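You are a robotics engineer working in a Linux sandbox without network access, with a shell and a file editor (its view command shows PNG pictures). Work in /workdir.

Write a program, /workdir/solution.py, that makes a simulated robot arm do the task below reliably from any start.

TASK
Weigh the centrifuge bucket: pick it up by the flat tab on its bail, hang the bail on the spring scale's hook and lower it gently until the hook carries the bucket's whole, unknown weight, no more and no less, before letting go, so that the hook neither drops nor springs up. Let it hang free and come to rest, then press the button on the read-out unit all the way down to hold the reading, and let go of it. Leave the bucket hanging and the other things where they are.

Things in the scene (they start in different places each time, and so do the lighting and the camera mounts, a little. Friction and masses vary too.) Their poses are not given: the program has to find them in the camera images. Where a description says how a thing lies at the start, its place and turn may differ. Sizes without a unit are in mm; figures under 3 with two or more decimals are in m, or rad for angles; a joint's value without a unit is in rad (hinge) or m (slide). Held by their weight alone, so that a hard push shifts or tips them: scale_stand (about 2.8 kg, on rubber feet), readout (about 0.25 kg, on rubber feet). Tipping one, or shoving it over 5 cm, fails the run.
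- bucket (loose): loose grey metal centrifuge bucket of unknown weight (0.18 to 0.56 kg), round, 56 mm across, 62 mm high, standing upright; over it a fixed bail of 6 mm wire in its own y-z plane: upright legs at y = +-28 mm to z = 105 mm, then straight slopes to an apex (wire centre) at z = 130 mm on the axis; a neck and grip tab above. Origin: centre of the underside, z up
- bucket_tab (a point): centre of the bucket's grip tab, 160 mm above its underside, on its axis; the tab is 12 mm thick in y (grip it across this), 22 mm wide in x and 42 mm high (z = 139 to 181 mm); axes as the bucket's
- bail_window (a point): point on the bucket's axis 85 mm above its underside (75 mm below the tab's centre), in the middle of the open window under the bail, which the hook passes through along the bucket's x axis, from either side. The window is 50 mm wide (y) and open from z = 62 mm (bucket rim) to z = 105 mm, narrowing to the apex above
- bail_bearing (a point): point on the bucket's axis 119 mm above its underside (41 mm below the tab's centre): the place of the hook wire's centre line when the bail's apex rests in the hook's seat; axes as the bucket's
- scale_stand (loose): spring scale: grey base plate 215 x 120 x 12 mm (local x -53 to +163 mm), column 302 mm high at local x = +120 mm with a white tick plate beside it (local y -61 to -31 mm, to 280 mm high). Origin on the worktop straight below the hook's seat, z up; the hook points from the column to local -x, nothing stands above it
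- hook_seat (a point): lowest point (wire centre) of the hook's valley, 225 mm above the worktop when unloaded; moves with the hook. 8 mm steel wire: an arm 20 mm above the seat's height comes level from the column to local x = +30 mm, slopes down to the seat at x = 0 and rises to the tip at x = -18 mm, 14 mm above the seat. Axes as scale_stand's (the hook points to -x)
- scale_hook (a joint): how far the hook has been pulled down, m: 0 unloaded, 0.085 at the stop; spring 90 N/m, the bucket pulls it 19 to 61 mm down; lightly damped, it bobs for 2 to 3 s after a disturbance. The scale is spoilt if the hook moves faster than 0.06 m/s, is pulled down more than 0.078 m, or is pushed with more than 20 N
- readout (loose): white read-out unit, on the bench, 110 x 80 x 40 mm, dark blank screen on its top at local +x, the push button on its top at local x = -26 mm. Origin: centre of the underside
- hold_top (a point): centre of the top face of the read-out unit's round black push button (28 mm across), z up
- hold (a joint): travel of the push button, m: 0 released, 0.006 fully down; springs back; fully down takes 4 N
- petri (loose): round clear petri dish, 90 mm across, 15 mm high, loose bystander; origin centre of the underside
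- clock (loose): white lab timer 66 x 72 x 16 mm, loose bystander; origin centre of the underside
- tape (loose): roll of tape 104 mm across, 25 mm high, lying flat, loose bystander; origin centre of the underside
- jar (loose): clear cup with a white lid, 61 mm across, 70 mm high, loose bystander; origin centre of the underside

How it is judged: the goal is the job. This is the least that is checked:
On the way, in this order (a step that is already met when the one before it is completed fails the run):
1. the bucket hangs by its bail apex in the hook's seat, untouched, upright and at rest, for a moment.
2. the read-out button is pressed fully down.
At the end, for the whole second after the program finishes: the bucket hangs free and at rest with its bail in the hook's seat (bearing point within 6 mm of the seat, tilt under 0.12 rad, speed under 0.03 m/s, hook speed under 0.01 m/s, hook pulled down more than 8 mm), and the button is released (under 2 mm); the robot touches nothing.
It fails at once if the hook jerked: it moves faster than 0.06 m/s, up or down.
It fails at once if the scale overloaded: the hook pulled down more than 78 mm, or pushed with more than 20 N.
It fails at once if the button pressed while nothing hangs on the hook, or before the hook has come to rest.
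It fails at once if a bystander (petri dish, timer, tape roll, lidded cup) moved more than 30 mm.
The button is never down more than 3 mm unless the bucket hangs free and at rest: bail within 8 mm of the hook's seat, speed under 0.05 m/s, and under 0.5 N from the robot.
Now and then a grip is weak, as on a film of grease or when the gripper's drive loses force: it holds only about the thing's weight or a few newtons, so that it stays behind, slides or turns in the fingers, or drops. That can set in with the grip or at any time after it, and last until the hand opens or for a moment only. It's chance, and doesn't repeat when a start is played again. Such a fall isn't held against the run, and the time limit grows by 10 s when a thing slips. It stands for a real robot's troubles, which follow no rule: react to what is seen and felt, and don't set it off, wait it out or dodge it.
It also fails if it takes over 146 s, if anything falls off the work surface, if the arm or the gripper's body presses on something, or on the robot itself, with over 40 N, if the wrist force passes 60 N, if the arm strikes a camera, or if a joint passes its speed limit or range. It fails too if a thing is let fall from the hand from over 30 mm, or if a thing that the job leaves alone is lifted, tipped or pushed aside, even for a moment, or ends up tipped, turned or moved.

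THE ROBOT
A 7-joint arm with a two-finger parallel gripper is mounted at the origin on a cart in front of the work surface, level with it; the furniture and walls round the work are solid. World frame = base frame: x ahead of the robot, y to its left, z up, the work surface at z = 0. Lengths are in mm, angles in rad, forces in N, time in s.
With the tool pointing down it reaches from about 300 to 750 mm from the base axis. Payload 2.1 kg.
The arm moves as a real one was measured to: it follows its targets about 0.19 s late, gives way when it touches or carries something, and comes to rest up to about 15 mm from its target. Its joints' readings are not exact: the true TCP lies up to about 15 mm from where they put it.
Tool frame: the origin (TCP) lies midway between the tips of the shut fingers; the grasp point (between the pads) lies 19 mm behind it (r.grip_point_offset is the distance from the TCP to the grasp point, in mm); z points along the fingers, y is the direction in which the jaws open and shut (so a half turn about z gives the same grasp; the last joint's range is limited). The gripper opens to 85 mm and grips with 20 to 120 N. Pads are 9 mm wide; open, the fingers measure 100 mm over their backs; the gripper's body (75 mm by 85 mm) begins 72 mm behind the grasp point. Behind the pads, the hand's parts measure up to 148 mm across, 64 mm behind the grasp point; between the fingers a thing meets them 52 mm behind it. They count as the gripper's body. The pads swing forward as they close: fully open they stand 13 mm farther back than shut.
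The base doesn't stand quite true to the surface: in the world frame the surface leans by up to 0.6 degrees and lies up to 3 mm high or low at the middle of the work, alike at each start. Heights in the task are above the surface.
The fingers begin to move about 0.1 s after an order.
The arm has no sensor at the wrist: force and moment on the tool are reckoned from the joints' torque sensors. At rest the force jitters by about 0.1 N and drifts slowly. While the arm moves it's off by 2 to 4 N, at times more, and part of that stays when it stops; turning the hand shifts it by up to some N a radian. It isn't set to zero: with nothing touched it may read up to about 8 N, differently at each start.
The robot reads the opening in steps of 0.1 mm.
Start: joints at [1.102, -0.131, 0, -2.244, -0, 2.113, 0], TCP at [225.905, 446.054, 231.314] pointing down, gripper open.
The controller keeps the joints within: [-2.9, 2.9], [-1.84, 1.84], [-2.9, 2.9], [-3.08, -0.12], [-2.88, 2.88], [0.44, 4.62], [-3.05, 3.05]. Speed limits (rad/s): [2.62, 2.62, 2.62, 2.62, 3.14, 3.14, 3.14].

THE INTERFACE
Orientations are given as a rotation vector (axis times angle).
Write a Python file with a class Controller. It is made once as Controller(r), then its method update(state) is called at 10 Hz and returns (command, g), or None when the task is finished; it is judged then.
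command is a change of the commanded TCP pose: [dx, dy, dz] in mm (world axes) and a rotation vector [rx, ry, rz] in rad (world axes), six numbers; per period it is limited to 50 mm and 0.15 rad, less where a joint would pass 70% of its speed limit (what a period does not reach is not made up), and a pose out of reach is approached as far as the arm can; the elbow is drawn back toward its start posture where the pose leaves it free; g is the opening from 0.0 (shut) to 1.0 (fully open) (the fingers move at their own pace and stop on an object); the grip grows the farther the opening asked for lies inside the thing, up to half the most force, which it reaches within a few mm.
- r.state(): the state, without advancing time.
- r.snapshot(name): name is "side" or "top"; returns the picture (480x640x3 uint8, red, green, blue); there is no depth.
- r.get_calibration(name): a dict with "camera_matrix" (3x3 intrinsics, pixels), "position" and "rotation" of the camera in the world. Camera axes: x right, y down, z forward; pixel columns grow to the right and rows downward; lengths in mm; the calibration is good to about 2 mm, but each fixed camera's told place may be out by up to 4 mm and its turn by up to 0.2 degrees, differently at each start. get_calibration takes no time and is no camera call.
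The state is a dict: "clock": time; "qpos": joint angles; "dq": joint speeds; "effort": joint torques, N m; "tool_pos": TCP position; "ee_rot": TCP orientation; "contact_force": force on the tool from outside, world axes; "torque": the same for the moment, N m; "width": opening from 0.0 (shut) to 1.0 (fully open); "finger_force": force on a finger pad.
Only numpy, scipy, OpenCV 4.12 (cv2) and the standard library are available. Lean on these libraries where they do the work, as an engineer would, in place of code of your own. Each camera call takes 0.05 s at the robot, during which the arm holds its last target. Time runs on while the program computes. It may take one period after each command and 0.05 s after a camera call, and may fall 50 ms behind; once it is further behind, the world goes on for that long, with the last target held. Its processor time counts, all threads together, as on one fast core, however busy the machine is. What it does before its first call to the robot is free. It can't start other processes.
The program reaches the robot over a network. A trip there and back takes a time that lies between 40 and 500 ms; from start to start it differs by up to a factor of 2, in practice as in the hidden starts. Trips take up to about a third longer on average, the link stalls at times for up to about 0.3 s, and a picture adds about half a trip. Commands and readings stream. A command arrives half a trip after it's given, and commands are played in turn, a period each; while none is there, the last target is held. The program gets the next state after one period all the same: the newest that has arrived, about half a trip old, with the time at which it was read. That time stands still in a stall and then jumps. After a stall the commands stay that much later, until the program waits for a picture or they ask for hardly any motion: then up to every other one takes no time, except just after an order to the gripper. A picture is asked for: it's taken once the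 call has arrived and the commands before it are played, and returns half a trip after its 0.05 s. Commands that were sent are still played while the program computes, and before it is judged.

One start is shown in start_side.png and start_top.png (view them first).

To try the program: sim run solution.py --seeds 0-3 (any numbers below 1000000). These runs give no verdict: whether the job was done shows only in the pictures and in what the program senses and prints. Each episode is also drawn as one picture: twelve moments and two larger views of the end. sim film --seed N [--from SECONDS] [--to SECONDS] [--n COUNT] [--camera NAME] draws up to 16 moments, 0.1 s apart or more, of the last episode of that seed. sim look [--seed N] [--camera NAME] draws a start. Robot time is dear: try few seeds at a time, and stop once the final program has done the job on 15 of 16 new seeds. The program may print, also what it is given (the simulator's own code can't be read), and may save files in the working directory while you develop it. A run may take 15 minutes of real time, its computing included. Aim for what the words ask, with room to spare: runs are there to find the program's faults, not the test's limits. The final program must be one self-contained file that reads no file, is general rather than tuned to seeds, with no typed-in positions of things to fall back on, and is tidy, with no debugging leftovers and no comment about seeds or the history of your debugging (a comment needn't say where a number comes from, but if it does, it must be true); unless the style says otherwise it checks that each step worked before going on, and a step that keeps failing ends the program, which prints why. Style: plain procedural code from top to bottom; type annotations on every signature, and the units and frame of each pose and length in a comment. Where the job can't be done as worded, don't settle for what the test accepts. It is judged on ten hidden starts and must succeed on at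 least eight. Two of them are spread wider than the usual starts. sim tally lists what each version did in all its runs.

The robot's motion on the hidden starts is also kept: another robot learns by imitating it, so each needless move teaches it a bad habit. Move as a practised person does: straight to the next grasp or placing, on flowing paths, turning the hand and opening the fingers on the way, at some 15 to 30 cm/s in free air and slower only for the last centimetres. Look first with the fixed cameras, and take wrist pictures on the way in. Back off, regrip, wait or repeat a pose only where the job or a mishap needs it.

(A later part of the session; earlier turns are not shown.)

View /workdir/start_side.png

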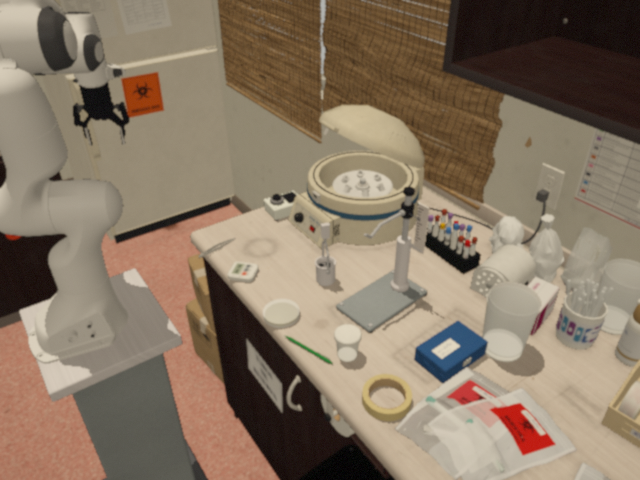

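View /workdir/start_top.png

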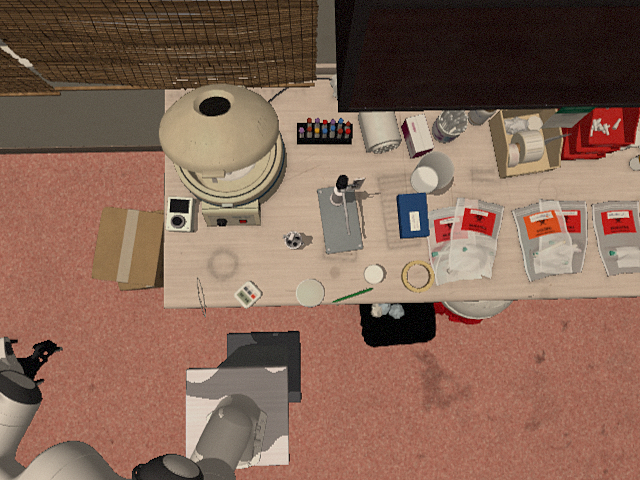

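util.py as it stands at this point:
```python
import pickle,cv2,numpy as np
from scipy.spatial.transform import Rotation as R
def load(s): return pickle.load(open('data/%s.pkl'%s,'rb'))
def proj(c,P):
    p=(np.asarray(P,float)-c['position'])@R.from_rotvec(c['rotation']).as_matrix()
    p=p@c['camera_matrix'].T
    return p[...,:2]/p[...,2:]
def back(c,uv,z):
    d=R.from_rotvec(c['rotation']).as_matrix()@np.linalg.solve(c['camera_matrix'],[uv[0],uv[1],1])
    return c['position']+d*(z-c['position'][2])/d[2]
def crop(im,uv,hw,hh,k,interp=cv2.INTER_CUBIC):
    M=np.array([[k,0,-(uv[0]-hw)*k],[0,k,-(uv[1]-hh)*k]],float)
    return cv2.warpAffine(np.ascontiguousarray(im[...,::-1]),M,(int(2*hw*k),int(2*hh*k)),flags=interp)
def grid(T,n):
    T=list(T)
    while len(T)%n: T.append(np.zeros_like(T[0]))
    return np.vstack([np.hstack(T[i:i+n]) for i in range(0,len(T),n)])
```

```bash
cd /workdir; cat > vis.py <<'E'
import cv2, numpy as np
from scipy.spatial import ConvexHull
from scipy.spatial.transform import Rotation
from scipy.optimize import minimize
from typing import NamedTuple
cv2.setNumThreads(1)
Array=np.ndarray
class Solid(NamedTuple):
    planes: Array
    points: Array
    tangents: Array
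    normals: Array
def solid(v, drawn=True):
    v=np.asarray(v,float); h=ConvexHull(v)
    P,T,N=[np.zeros((0,3))],[np.zeros((0,3))],[np.zeros((0,2,3))]
    for f,(tri,nb) in enumerate(zip(h.simplices,h.neighbors)):
        for k,g in enumerate(nb):
            if drawn and g>f and h.equations[f,:3]@h.equations[g,:3]<0.9999:
                a,b=v[np.delete(tri,k)]; L=np.linalg.norm(b-a); n=max(1,round(L/3))
                P.append(a+(b-a)*((np.arange(n)+.5)/n)[:,None]); T.append(np.tile((b-a)/n,(n,1))); N.append(np.tile(h.equations[[f,g],:3],(n,1,1)))
    return Solid(np.unique(h.equations.round(6),axis=0),np.vstack(P),np.vstack(T),np.vstack(N))
def box(x,y,z,drawn=True): return solid([(a,b,c) for a in x for b in y for c in z],drawn)
def rod(a,b,r,drawn=True):
    a,b=np.array(a,float),np.array(b,float); d=(b-a)/np.linalg.norm(b-a)
    u,v=np.linalg.svd(d[None])[2][1:]; t=np.linspace(0,2*np.pi,24 if r>8 else 10,endpoint=False)[:,None]
    ring=r*(np.cos(t)*u+np.sin(t)*v)
    return solid(np.vstack([a+ring,b+ring]),drawn)
def outline(model,eye):
    P,T,N=[np.vstack([s[i] for s in model]) for i in (1,2,3)]
    ray=eye-P; ray/=np.linalg.norm(ray,axis=1,keepdims=True)
    front=np.einsum('nkj,nj->nk',N,ray)>0
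    keep=(front[:,0]!=front[:,1])|(front.all(1)&((N[:,0]*N[:,1]).sum(1)<.6))
    P,T,ray=P[keep],T[keep],ray[keep]
    keep=np.ones(len(P),bool)
    for s in model:
        h=P@s.planes[:,:3].T+s.planes[:,3]+.3; v=ray@s.planes[:,:3].T
        t=-h/np.where(np.abs(v)<1e-9,1e-9,v)
        keep&=np.where(v<0,t,0).max(1).clip(0)>=np.where(v>=0,t,1e9).min(1)
    return P[keep],T[keep]
class View(NamedTuple):
    image: Array
    K: Array
    pos: Array
    rot: Array
    tensor: Array
def view(im,c):
    f=np.sqrt(im.astype(np.float32)+10)
    f=cv2.GaussianBlur(f,(0,0),.6)
    gx=cv2.Sobel(f,-1,1,0,ksize=1)/2; gy=cv2.Sobel(f,-1,0,1,ksize=1)/2
    one=np.ones((1,3),np.float32)/3
    S=cv2.merge([cv2.transform(a,one) for a in (gx*gx,gx*gy,gy*gy)])
    return View(im,c['camera_matrix'],c['position'],Rotation.from_rotvec(c['rotation']).as_matrix(),S)
def project(v,P):
    p=(P-v.pos)@v.rot@v.K.T
    return p[...,:2]/p[...,2:]
def rotz(a): return np.array([[np.cos(a),-np.sin(a),0],[np.sin(a),np.cos(a),0],[0,0,1]])
def edges(v,model,R,t):
    P,T=outline(model,(v.pos-t)@R)
    return P,T
def sample(img,uv):
    u=np.clip(uv[...,0],0,img.shape[1]-1.001);w=np.clip(uv[...,1],0,img.shape[0]-1.001)
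    uv=np.atleast_3d(uv) if uv.ndim==3 else uv[None]
    return cv2.remap(img,uv.astype(np.float32),None,cv2.INTER_CUBIC)
def score(v,E,R,t,shifts):
    P,T=E; W=P@R.T+t; uv=project(v,W); d=project(v,W+T@R.T)-uv
    L=np.linalg.norm(d,axis=1)+1e-9; n=d/L[:,None]
    S=cv2.remap(v.tensor,(uv+shifts[:,None]).astype(np.float32),None,cv2.INTER_CUBIC)
    a=(S[...,0]*n[:,1]**2-2*S[...,1]*n[:,0]*n[:,1]+S[...,2]*n[:,0]**2).clip(0)
    b=(S[...,0]+S[...,2]-a).clip(0)
    g=np.sqrt(a+.002)-np.sqrt(b+.002)*.7
    return (g/(np.sqrt(a+b)*.7+.25))@L/L.sum()
def draw(v,model,R,t,shift=(0,0),hw=30,hh=40,k=8,c=None):
    P,T=edges(v,model,R,t); uv=project(v,P@R.T+t)+shift
    c=(uv.min(0)+uv.max(0))/2 if c is None else c
    M=np.array([[k,0,-(c[0]-hw)*k],[0,k,-(c[1]-hh)*k]],float)
    im=cv2.warpAffine(np.ascontiguousarray(v.image[...,::-1]),M,(int(2*hw*k),int(2*hh*k)),flags=cv2.INTER_CUBIC)
    for p in (uv-c+[hw,hh])*k: cv2.circle(im,(int(p[0]),int(p[1])),1,(0,0,255),-1)
    return im
BUCKET=[rod((0,0,0),(0,0,62),28),box((-11,11),(-6,6),(139,181))]+[p for s in (-1,1) for p in (rod((0,28*s,54),(0,28*s,105),3),rod((0,28*s,105),(0,0,130),3),rod((0,28*s,54),(0,36*s,54),4))]
STAND=[box((-53,163),(-60,60),(4,12)),rod((120,0,12),(120,0,160),18),rod((120,0,160),(120,0,290),9),rod((120,0,286),(120,0,302),14),rod((120,0,230),(120,0,260),16),
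  rod((110,0,245),(30,0,245),4),rod((30,0,245),(0,0,225),4),rod((0,0,225),(-18,0,239),4)]
READOUT=[box((-55,55),(-40,40),(3,40)),box((2,47),(-30,30),(40,40.5)),rod((-26,0,40),(-26,0,45),21),rod((-26,0,45),(-26,0,54),14)]
def ortho(v,z,x0,x1,y0,y1,res):
    X,Y=np.meshgrid(np.arange(x0,x1,res),np.arange(y0,y1,res))
    uv=project(v,np.dstack([X,Y,np.full_like(X,z)]))
    return cv2.remap(cv2.cvtColor(v.image,cv2.COLOR_RGB2GRAY),uv.astype(np.float32),None,cv2.INTER_LINEAR,borderMode=cv2.BORDER_REPLICATE)
E
cat > t1.py <<'E'
from vis import *; from util import load,grid
import time,pickle
REG=(230.,830.,-620.,480.); RES=4.
def readout_pat(x,y):
    g=np.where((abs(x)<55)&(abs(y)<40),1.,.85)
    g[(x>2)&(x<47)&(abs(y)<30)]=.15; g[np.hypot(x+26,y)<21]=.5; g[np.hypot(x+26,y)<14]=.15
    return g
def stand_pat(x,y): return np.where((abs(x)<108)&(abs(y)<60),.5,1.)
def bucket_pat(x,y): return np.where(np.hypot(x,y)<26,.4,1.)
def cands(top,pat,z,half,yaws,n):
    im=ortho(top,z,*REG,RES).astype(np.float32)
    g=np.arange(-half,half+1)*RES; X,Y=np.meshgrid(g,g)
    M=np.array([cv2.matchTemplate(im,cv2.GaussianBlur(pat(X*np.cos(a)+Y*np.sin(a),Y*np.cos(a)-X*np.sin(a)).astype(np.float32),(3,3),0),cv2.TM_CCOEFF_NORMED) for a in yaws])
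    best=M.max(0); out=[]
    for _ in range(n):
        _,s,_,(i,j)=cv2.minMaxLoc(best); out.append((REG[0]+(i+half)*RES,REG[2]+(j+half)*RES,yaws[M[:,j,i].argmax()],s)); cv2.circle(best,(i,j),8,-1,-1)
    return out
g=np.arange(-4,4.1,1.); SH=np.array([(a,b) for a in g for b in g])
def coarse(V,model,x,y,yaws):
    best=[]
    for a in yaws:
        R=rotz(a);t=np.array([x,y,0.]); s=[score(v,edges(v,model,R,t),R,t,SH) for v in V]
        best.append((sum(q.max() for q in s),a,[SH[q.argmax()] for q in s]))
    return max(best,key=lambda b:b[0])
def fine(V,model,x,y,a,sh):
    t=np.array([x,y,0.]);E=[edges(v,model,rotz(a),t) for v in V]
    f=lambda p:-sum(score(v,e,rotz(a+p[4]*.05),t,p[2*i:2*i+2][None])[0] for i,(v,e) in enumerate(zip(V,E)))
    p0=np.r_[sh[0],sh[1],0]
    r=minimize(f,p0,method='Nelder-Mead',options=dict(initial_simplex=p0+np.vstack([np.zeros(5),np.eye(5)*.6]),xatol=.03,fatol=1e-3))
    return -r.fun,t,a+r.x[4]*.05,r.x[:4].reshape(2,2)
if __name__=='__main__':
  out={}
  for s in range(20):
    d=load(s); t0=time.process_time(); V=[view(d[n],d[n+'_cal']) for n in ('top','side')]
    o={}
    c=cands(V[0],readout_pat,40,17,np.arange(0,6.28,.2),2); x,y,a,_=c[0]; print(s,'R',np.round(c,2).tolist())
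    _,a,sh=coarse(V,READOUT,x,y,a+np.array([-.1,0,.1])); o['R']=fine(V,READOUT,x,y,a,sh)
    c=cands(V[0],stand_pat,12,32,np.arange(-1.5,1.6,.1),3); print('  S',np.round(c,2).tolist())
    L=[]
    for x,y,a,_ in c:
        x-=55*np.cos(a); y-=55*np.sin(a); L.append((coarse(V,STAND,x,y,a+np.array([-.05,0,.05])),x,y))
    print('   ',[round(l[0][0],2) for l in L]);(_,a,sh),x,y=max(L,key=lambda l:l[0][0]); o['S']=fine(V,STAND,x,y,a,sh)
    c=cands(V[0],bucket_pat,50,10,[0],12)
    L=[(coarse(V,BUCKET,x,y,np.arange(0,3.14,.26)),x,y) for x,y,_,_ in c]
    print('  B',[(round(l[0][0],2),round(q[3],2)) for l,q in zip(L,c)]);(_,a,sh),x,y=max(L,key=lambda l:l[0][0]); o['B']=fine(V,BUCKET,x,y,a,sh)
    print('  ',{k:(round(v[0],2),v[1][:2].round().tolist(),round(v[2],2),v[3].round(1).ravel().tolist()) for k,v in o.items()},time.process_time()-t0)
    out[s]=o
  pickle.dump(out,open('fits.pkl','wb'))
  for k,m,hw,hh,z in (('B',BUCKET,20,36,5),('S',STAND,55,75,3.5),('R',READOUT,28,24,7)):
    T=[]
    for s in range(20 if k=='B' else 8):
        d=load(s); V=[view(d[n],d[n+'_cal']) for n in ('top','side')]; _,t,a,sh=out[s][k]
        T.append(np.vstack([draw(v,m,rotz(a),t,q,hw,hh if i else int(hw*.9),z) for i,(v,q) in enumerate(zip(V,sh))]))
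    cv2.imwrite('f_%s.png'%k,grid(T,10 if k=='B' else 4))
E
python3 t1.py | sed 's/np.float64//g;s/np.float32//g'
```

View /workdir/f_B.png

View /workdir/f_S.png

View /workdir/f_R.png

```text
0 R [[546.0, -116.0, 6.2, 0.84], [498.0, 128.0, 4.6, 0.7]]
  S [[618.0, -336.0, 0.3, 0.64], [650.0, -328.0, 0.4, 0.6], [686.0, -332.0, 0.1, 0.6]]
    [(0.75), (1.14), (0.47)]
  B [((0.64), 0.74), ((0.57), 0.71), ((0.54), 0.67), ((0.65), 0.64), ((0.53), 0.64), ((0.25), 0.6), ((0.74), 0.59), ((0.3), 0.58), ((0.42), 0.58), ((0.36), 0.55), ((0.51), 0.55), ((0.32), 0.53)]
   {'R': ((1.63), [546.0, -116.0], (6.11), [-0.0, 0.2, -2.1, 1.9]), 'S': ((1.19), [599.0, -349.0], (0.42), [-0.4, 0.8, -3.1, 0.9]), 'B': ((0.76), [498.0, 140.0], (2.58), [1.2, -0.5, -0.9, 2.0])} 0.92001266
1 R [[498.0, -40.0, 6.2, 0.89], [538.0, 152.0, 1.8, 0.65]]
  S [[618.0, -304.0, -0.1, 0.76], [586.0, -300.0, -0.1, 0.75], [650.0, -308.0, -0.1, 0.73]]
    [(1.25), (0.74), (0.75)]
  B [((0.66), 0.76), ((0.62), 0.67), ((0.9), 0.66), ((0.58), 0.64), ((0.47), 0.63), ((0.24), 0.6), ((0.28), 0.6), ((0.51), 0.6), ((0.63), 0.54), ((0.5), 0.54), ((0.46), 0.54), ((0.48), 0.52)]
   {'R': ((1.65), [498.0, -40.0], (6.14), [-0.3, 0.0, 2.9, 1.7]), 'S': ((1.29), [563.0, -299.0], (-0.08), [0.1, 0.5, 3.6, 0.9]), 'B': ((0.93), [530.0, 160.0], (0.34), [-2.2, -2.2, 4.4, 0.5])} 0.9252762420000002
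2 R [[506.0, -80.0, 6.0, 0.78], [530.0, 120.0, 1.4, 0.62]]
  S [[662.0, -336.0, -0.4, 0.61], [602.0, -312.0, -0.1, 0.57], [634.0, -320.0, -0.2, 0.55]]
    [(0.46), (0.84), (1.22)]
  B [((0.67), 0.72), ((0.59), 0.7), ((0.54), 0.67), ((0.75), 0.66), ((0.36), 0.63), ((0.55), 0.62), ((0.24), 0.61), ((0.33), 0.6), ((0.49), 0.57), ((0.54), 0.57), ((0.39), 0.55), ((0.32), 0.51)]
   {'R': ((1.59), [506.0, -80.0], (6.09), [0.8, 0.1, -1.6, -0.7]), 'S': ((1.28), [580.0, -309.0], (-0.13), [-2.1, 1.8, -4.4, -0.6]), 'B': ((0.77), [746.0, -332.0], (0.79), [2.3, 2.8, -1.2, -1.8])} 0.873785223
3 R [[518.0, -140.0, 0.0, 0.89], [566.0, -140.0, 3.2, 0.66]]
  S [[642.0, -344.0, -0.1, 0.67], [582.0, -340.0, 0.1, 0.65], [550.0, -344.0, 0.1, 0.59]]
    [(0.52), (0.73), (0.6)]
  B [((0.54), 0.74), ((0.91), 0.72), ((0.54), 0.66), ((0.56), 0.64), ((0.68), 0.62), ((0.27), 0.6), ((0.31), 0.6), ((0.44), 0.59), ((0.55), 0.55), ((0.38), 0.55), ((0.28), 0.49), ((0.32), 0.49)]
   {'R': ((1.59), [518.0, -140.0], (0.09), [1.6, -0.4, 1.2, 0.9]), 'S': ((0.98), [527.0, -345.0], (0.13), [0.9, -1.7, 7.8, -4.2]), 'B': ((0.98), [554.0, 144.0], (2.16), [-4.1, -0.7, -1.6, -1.8])} 0.8770507750000003
4 R [[598.0, -172.0, 6.2, 0.9], [694.0, -404.0, 1.6, 0.67]]
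  S [[626.0, -364.0, -0.3, 0.61], [554.0, -364.0, 0.0, 0.58], [658.0, -372.0, -0.4, 0.54]]
    [(0.49), (0.62), (0.31)]
  B [((0.48), 0.76), ((0.6), 0.7), ((1.01), 0.65), ((0.45), 0.61), ((0.54), 0.6), ((0.25), 0.59), ((0.55), 0.57), ((0.39), 0.55), ((0.66), 0.54), ((0.49), 0.54), ((0.25), 0.5), ((0.27), 0.5)]
   {'R': ((1.62), [598.0, -172.0], (6.17), [-0.3, 0.4, 1.1, 0.6]), 'S': ((0.7), [499.0, -364.0], (0.09), [1.0, -6.6, -0.7, 4.7]), 'B': ((1.09), [442.0, 168.0], (1.61), [-4.8, 0.1, -1.8, -0.3])} 0.8609322729999995
5 R [[550.0, 140.0, 0.8, 0.86], [578.0, -160.0, 1.8, 0.66]]
  S [[562.0, -328.0, 0.4, 0.76], [590.0, -312.0, 0.4, 0.65], [530.0, -336.0, 0.4, 0.6]]
    [(1.29), (0.68), (0.86)]
  B [((0.93), 0.75), ((0.55), 0.69), ((0.56), 0.64), ((0.47), 0.63), ((0.31), 0.6), ((0.56), 0.59), ((0.58), 0.57), ((0.48), 0.57), ((0.53), 0.57), ((0.39), 0.55), ((0.3), 0.51), ((0.42), 0.49)]
   {'R': ((1.71), [550.0, 140.0], (0.81), [1.3, -0.7, 0.3, 0.6]), 'S': ((1.38), [511.0, -349.0], (0.47), [1.6, 2.2, -1.7, 0.8]), 'B': ((0.97), [570.0, -136.0], (2.29), [-1.0, -0.9, 0.2, -3.0])} 0.8442253080000004
6 R [[534.0, 152.0, 0.6, 0.74], [490.0, -100.0, 5.4, 0.69]]
  S [[606.0, -368.0, 0.3, 0.66], [642.0, -368.0, 0.0, 0.64], [574.0, -376.0, 0.3, 0.63]]
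    [(1.19), (0.47), (0.63)]
  B [((0.81), 0.77), ((0.53), 0.7), ((0.56), 0.67), ((0.47), 0.62), ((0.22), 0.62), ((0.51), 0.61), ((0.29), 0.58), ((0.61), 0.57), ((0.51), 0.56), ((0.52), 0.56), ((0.38), 0.53), ((0.27), 0.5)]
   {'R': ((1.66), [534.0, 152.0], (0.57), [-0.6, -0.1, 0.4, -0.3]), 'S': ((1.22), [553.0, -384.0], (0.31), [1.0, -0.4, 1.2, -2.1]), 'B': ((0.85), [506.0, -116.0], (2.06), [-2.7, -3.4, 1.9, -2.5])} 0.8405440559999997
7 R [[546.0, -148.0, 5.8, 0.9], [590.0, -164.0, 2.8, 0.71]]
  S [[698.0, -296.0, 0.1, 0.69], [670.0, -312.0, 0.3, 0.55], [630.0, -316.0, 0.3, 0.53]]
    [(1.19), (0.54), (0.46)]
  B [((0.58), 0.73), ((1.15), 0.72), ((0.57), 0.63), ((0.44), 0.63), ((0.26), 0.61), ((0.61), 0.6), ((0.28), 0.6), ((0.54), 0.57), ((0.38), 0.54), ((0.48), 0.53), ((0.33), 0.53), ((0.34), 0.5)]
   {'R': ((1.66), [546.0, -148.0], (5.86), [0.8, 0.4, -1.9, 0.8]), 'S': ((1.22), [643.0, -301.0], (0.15), [0.6, -3.0, 1.7, -1.0]), 'B': ((1.18), [474.0, -36.0], (1.35), [-1.2, 0.7, -3.2, -0.1])} 0.8291476209999997
8 R [[510.0, -8.0, 6.2, 0.72], [542.0, 168.0, 6.2, 0.67]]
  S [[542.0, -400.0, 0.0, 0.54], [574.0, -396.0, -0.5, 0.51], [662.0, -12.0, -1.5, 0.47]]
    [(1.1), (0.44), (0.53)]
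  B [((0.53), 0.77), ((0.94), 0.75), ((0.66), 0.66), ((0.21), 0.62), ((0.5), 0.62), ((0.41), 0.62), ((0.53), 0.6), ((0.59), 0.58), ((0.27), 0.58), ((0.38), 0.55), ((0.47), 0.53), ((0.65), 0.51)]
   {'R': ((0.49), [510.0, -8.0], (6.2), [-2.7, 0.8, -6.3, -6.0]), 'S': ((1.38), [487.0, -400.0], (0.1), [6.3, 2.0, 5.7, 6.2]), 'B': ((0.96), [534.0, -12.0], (0.8), [-3.1, 0.2, -0.2, 0.5])} 0.8463142690000005
9 R [[506.0, 152.0, 5.8, 0.71], [506.0, -8.0, 0.2, 0.68]]
  S [[566.0, -348.0, 0.2, 0.72], [534.0, -352.0, 0.2, 0.71], [598.0, -344.0, -0.1, 0.71]]
    [(1.25), (0.86), (0.48)]
  B [((0.64), 0.69), ((1.04), 0.67), ((0.55), 0.64), ((0.64), 0.63), ((0.53), 0.61), ((0.47), 0.61), ((0.32), 0.6), ((0.53), 0.6), ((0.56), 0.58), ((0.4), 0.56), ((0.49), 0.53), ((0.39), 0.52)]
   {'R': ((1.69), [506.0, 152.0], (5.72), [-1.0, 0.1, -4.0, 1.3]), 'S': ((1.29), [512.0, -359.0], (0.22), [-0.5, -0.1, -3.6, 0.3]), 'B': ((1.05), [526.0, -8.0], (1.79), [-2.2, -2.1, -2.1, 0.1])} 0.8461797990000015
10 R [[550.0, -224.0, 5.8, 0.88], [594.0, -248.0, 2.6, 0.66]]
  S [[562.0, -388.0, -0.4, 0.55], [594.0, -392.0, -0.4, 0.54], [626.0, -396.0, -0.2, 0.51]]
    [(0.51), (0.59), (1.13)]
  B [((0.81), 0.7), ((0.58), 0.69), ((0.53), 0.68), ((0.51), 0.68), ((0.48), 0.63), ((0.48), 0.62), ((0.44), 0.61), ((0.26), 0.61), ((0.51), 0.56), ((0.42), 0.55), ((0.29), 0.54), ((0.37), 0.54)]
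   {'R': ((1.52), [550.0, -224.0], (5.71), [-0.6, -0.6, -1.0, -1.0]), 'S': ((1.16), [572.0, -385.0], (-0.26), [3.9, -0.1, 1.8, 1.9]), 'B': ((0.89), [610.0, 144.0], (0.39), [-2.9, -1.5, -2.2, -2.1])} 0.835021574999999
11 R [[506.0, -172.0, 0.0, 0.87], [554.0, -168.0, 3.2, 0.66]]
  S [[686.0, -284.0, -0.4, 0.55], [474.0, 268.0, -0.2, 0.48], [654.0, -8.0, -1.5, 0.46]]
    [(1.02), (0.32), (0.54)]
  B [((0.57), 0.77), ((0.54), 0.68), ((0.92), 0.65), ((0.48), 0.64), ((0.27), 0.61), ((0.49), 0.61), ((0.29), 0.59), ((0.46), 0.57), ((0.55), 0.57), ((0.69), 0.54), ((0.4), 0.54), ((0.48), 0.53)]
   {'R': ((1.55), [506.0, -172.0], (0.01), [-0.1, -0.1, 1.3, -2.7]), 'S': ((1.08), [635.0, -263.0], (-0.33), [-2.4, -2.3, 1.6, -5.2]), 'B': ((0.95), [526.0, -28.0], (1.33), [-1.3, -1.7, 1.8, -3.6])} 0.8201729140000005
12 R [[474.0, -108.0, 6.0, 0.92], [522.0, -120.0, 2.8, 0.71]]
  S [[646.0, -292.0, -0.5, 0.59], [658.0, 0.0, -1.5, 0.54], [674.0, -308.0, -0.5, 0.53]]
    [(0.77), (0.6), (0.56)]
  B [((0.65), 0.75), ((0.98), 0.73), ((0.52), 0.69), ((0.48), 0.64), ((0.57), 0.63), ((0.31), 0.6), ((0.3), 0.6), ((0.56), 0.6), ((0.57), 0.57), ((0.38), 0.54), ((0.43), 0.51), ((0.31), 0.51)]
   {'R': ((1.7), [474.0, -108.0], (5.97), [0.5, 0.0, -1.8, 1.3]), 'S': ((0.9), [598.0, -266.0], (-0.52), [-5.9, 6.9, -1.1, 1.3]), 'B': ((1.02), [498.0, 20.0], (1.83), [-2.2, -0.3, -2.0, 0.5])} 0.8391994460000003
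13 R [[522.0, 32.0, 6.2, 0.86], [722.0, -324.0, 1.8, 0.63]]
  S [[646.0, -316.0, 0.2, 0.62], [610.0, -316.0, 0.4, 0.6], [678.0, -312.0, 0.1, 0.58]]
    [(0.48), (1.19), (0.34)]
  B [((0.61), 0.73), ((0.55), 0.65), ((0.52), 0.62), ((0.89), 0.62), ((0.53), 0.6), ((0.46), 0.59), ((0.3), 0.59), ((0.29), 0.55), ((0.35), 0.54), ((0.5), 0.54), ((0.29), 0.48), ((0.51), 0.47)]
   {'R': ((1.72), [522.0, 32.0], (6.18), [0.1, -0.0, -1.1, 1.2]), 'S': ((1.23), [559.0, -337.0], (0.37), [-0.3, 0.1, -1.4, -0.2]), 'B': ((0.94), [522.0, -216.0], (1.86), [-1.4, -0.0, -1.5, 1.0])} 0.8455772020000012
14 R [[558.0, 172.0, 0.0, 0.84], [462.0, -8.0, 3.6, 0.71]]
  S [[666.0, -384.0, -0.1, 0.67], [598.0, -376.0, -0.2, 0.65], [630.0, -384.0, -0.2, 0.64]]
    [(0.66), (0.8), (1.28)]
  B [((0.56), 0.73), ((0.51), 0.69), ((0.67), 0.64), ((0.53), 0.62), ((0.46), 0.62), ((0.24), 0.6), ((0.95), 0.6), ((0.46), 0.58), ((0.5), 0.58), ((0.54), 0.57), ((0.38), 0.56), ((0.63), 0.53)]
   {'R': ((1.53), [558.0, 172.0], (-0.03), [0.5, 0.5, 1.2, 2.6]), 'S': ((1.31), [576.0, -373.0], (-0.2), [-0.7, 2.7, -2.2, 1.7]), 'B': ((0.99), [454.0, -16.0], (1.87), [-1.1, 2.6, -1.8, 2.8])} 0.8292741340000003
15 R [[494.0, 72.0, 0.2, 0.86], [482.0, -140.0, 3.4, 0.7]]
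  S [[606.0, -356.0, -0.4, 0.71], [634.0, -372.0, -0.5, 0.64], [574.0, -344.0, -0.4, 0.63]]
    [(0.82), (0.51), (1.23)]
  B [((0.5), 0.75), ((0.96), 0.73), ((0.45), 0.64), ((0.53), 0.61), ((0.32), 0.6), ((0.53), 0.6), ((0.49), 0.57), ((0.53), 0.56), ((0.5), 0.56), ((0.46), 0.53), ((0.35), 0.53), ((0.53), 0.51)]
   {'R': ((1.59), [494.0, 72.0], (0.31), [0.9, -0.1, 1.0, 2.4]), 'S': ((1.29), [523.0, -323.0], (-0.37), [1.4, -3.7, 4.9, -0.5]), 'B': ((1.03), [458.0, -148.0], (0.77), [1.4, 0.6, 1.5, 2.2])} 0.8329035489999992
16 R [[518.0, -240.0, 0.2, 0.87], [566.0, -228.0, 3.4, 0.72]]
  S [[698.0, -360.0, -0.2, 0.65], [638.0, -356.0, 0.1, 0.53], [670.0, -376.0, -0.3, 0.51]]
    [(0.38), (1.3), (0.43)]
  B [((0.54), 0.77), ((0.99), 0.7), ((0.66), 0.64), ((0.47), 0.64), ((0.57), 0.63), ((0.52), 0.6), ((0.3), 0.59), ((0.6), 0.59), ((0.6), 0.58), ((0.6), 0.54), ((0.3), 0.53), ((0.4), 0.52)]
   {'R': ((1.64), [518.0, -240.0], (0.12), [-0.4, -0.4, 0.5, -0.8]), 'S': ((1.35), [583.0, -361.0], (0.13), [0.4, -0.6, 1.8, -1.5]), 'B': ((1.09), [534.0, 80.0], (2.62), [-1.5, -0.6, 0.6, -0.2])} 0.833797122
17 R [[498.0, 8.0, 5.8, 0.83], [534.0, -132.0, 3.0, 0.66]]
  S [[614.0, -388.0, -0.1, 0.57], [690.0, -396.0, -0.5, 0.57], [582.0, -384.0, -0.2, 0.51]]
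    [(0.76), (0.36), (0.56)]
  B [((0.76), 0.7), ((0.59), 0.69), ((0.54), 0.64), ((0.6), 0.63), ((0.26), 0.61), ((0.46), 0.6), ((0.54), 0.59), ((0.59), 0.56), ((0.5), 0.53), ((0.4), 0.53), ((0.54), 0.53), ((0.29), 0.52)]
   {'R': ((1.63), [498.0, 8.0], (5.87), [0.6, 0.6, 0.7, 2.6]), 'S': ((0.79), [559.0, -383.0], (-0.06), [1.2, -4.5, -0.9, 3.7]), 'B': ((0.85), [514.0, -128.0], (0.91), [1.0, -4.1, 6.5, -0.8])} 0.8269229959999986
18 R [[558.0, 148.0, 0.6, 0.81], [514.0, 4.0, 4.4, 0.69]]
  S [[542.0, -368.0, -0.4, 0.68], [570.0, -384.0, -0.5, 0.64], [510.0, -356.0, -0.4, 0.57]]
    [(1.23), (0.64), (0.77)]
  B [((0.82), 0.74), ((0.57), 0.69), ((0.52), 0.65), ((0.55), 0.63), ((0.51), 0.62), ((0.55), 0.59), ((0.3), 0.59), ((0.43), 0.58), ((0.38), 0.56), ((0.47), 0.54), ((0.47), 0.53), ((0.34), 0.49)]
   {'R': ((1.56), [558.0, 148.0], (0.63), [-0.1, 0.4, -1.7, 0.5]), 'S': ((1.29), [491.0, -347.0], (-0.42), [-1.0, 2.2, -2.9, 0.9]), 'B': ((0.96), [510.0, -24.0], (1.36), [-3.4, 1.8, -5.4, -0.9])} 0.8204519210000001
19 R [[494.0, 120.0, 6.2, 0.86], [514.0, -148.0, 4.6, 0.64]]
  S [[674.0, -320.0, -0.1, 0.74], [626.0, -324.0, 0.0, 0.65], [594.0, -320.0, 0.0, 0.62]]
    [(1.31), (0.65), (0.48)]
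  B [((0.86), 0.74), ((0.51), 0.73), ((0.52), 0.64), ((0.53), 0.61), ((0.41), 0.61), ((0.27), 0.61), ((0.3), 0.6), ((0.52), 0.58), ((0.6), 0.56), ((0.62), 0.55), ((0.4), 0.54), ((0.44), 0.53)]
   {'R': ((1.67), [494.0, 120.0], (6.23), [0.4, -0.7, 0.9, 1.6]), 'S': ((1.37), [619.0, -315.0], (-0.06), [0.5, -3.7, 4.9, -1.4]), 'B': ((0.91), [510.0, -172.0], (0.84), [-0.3, -0.5, 0.8, 0.9])} 0.8307297089999999
```

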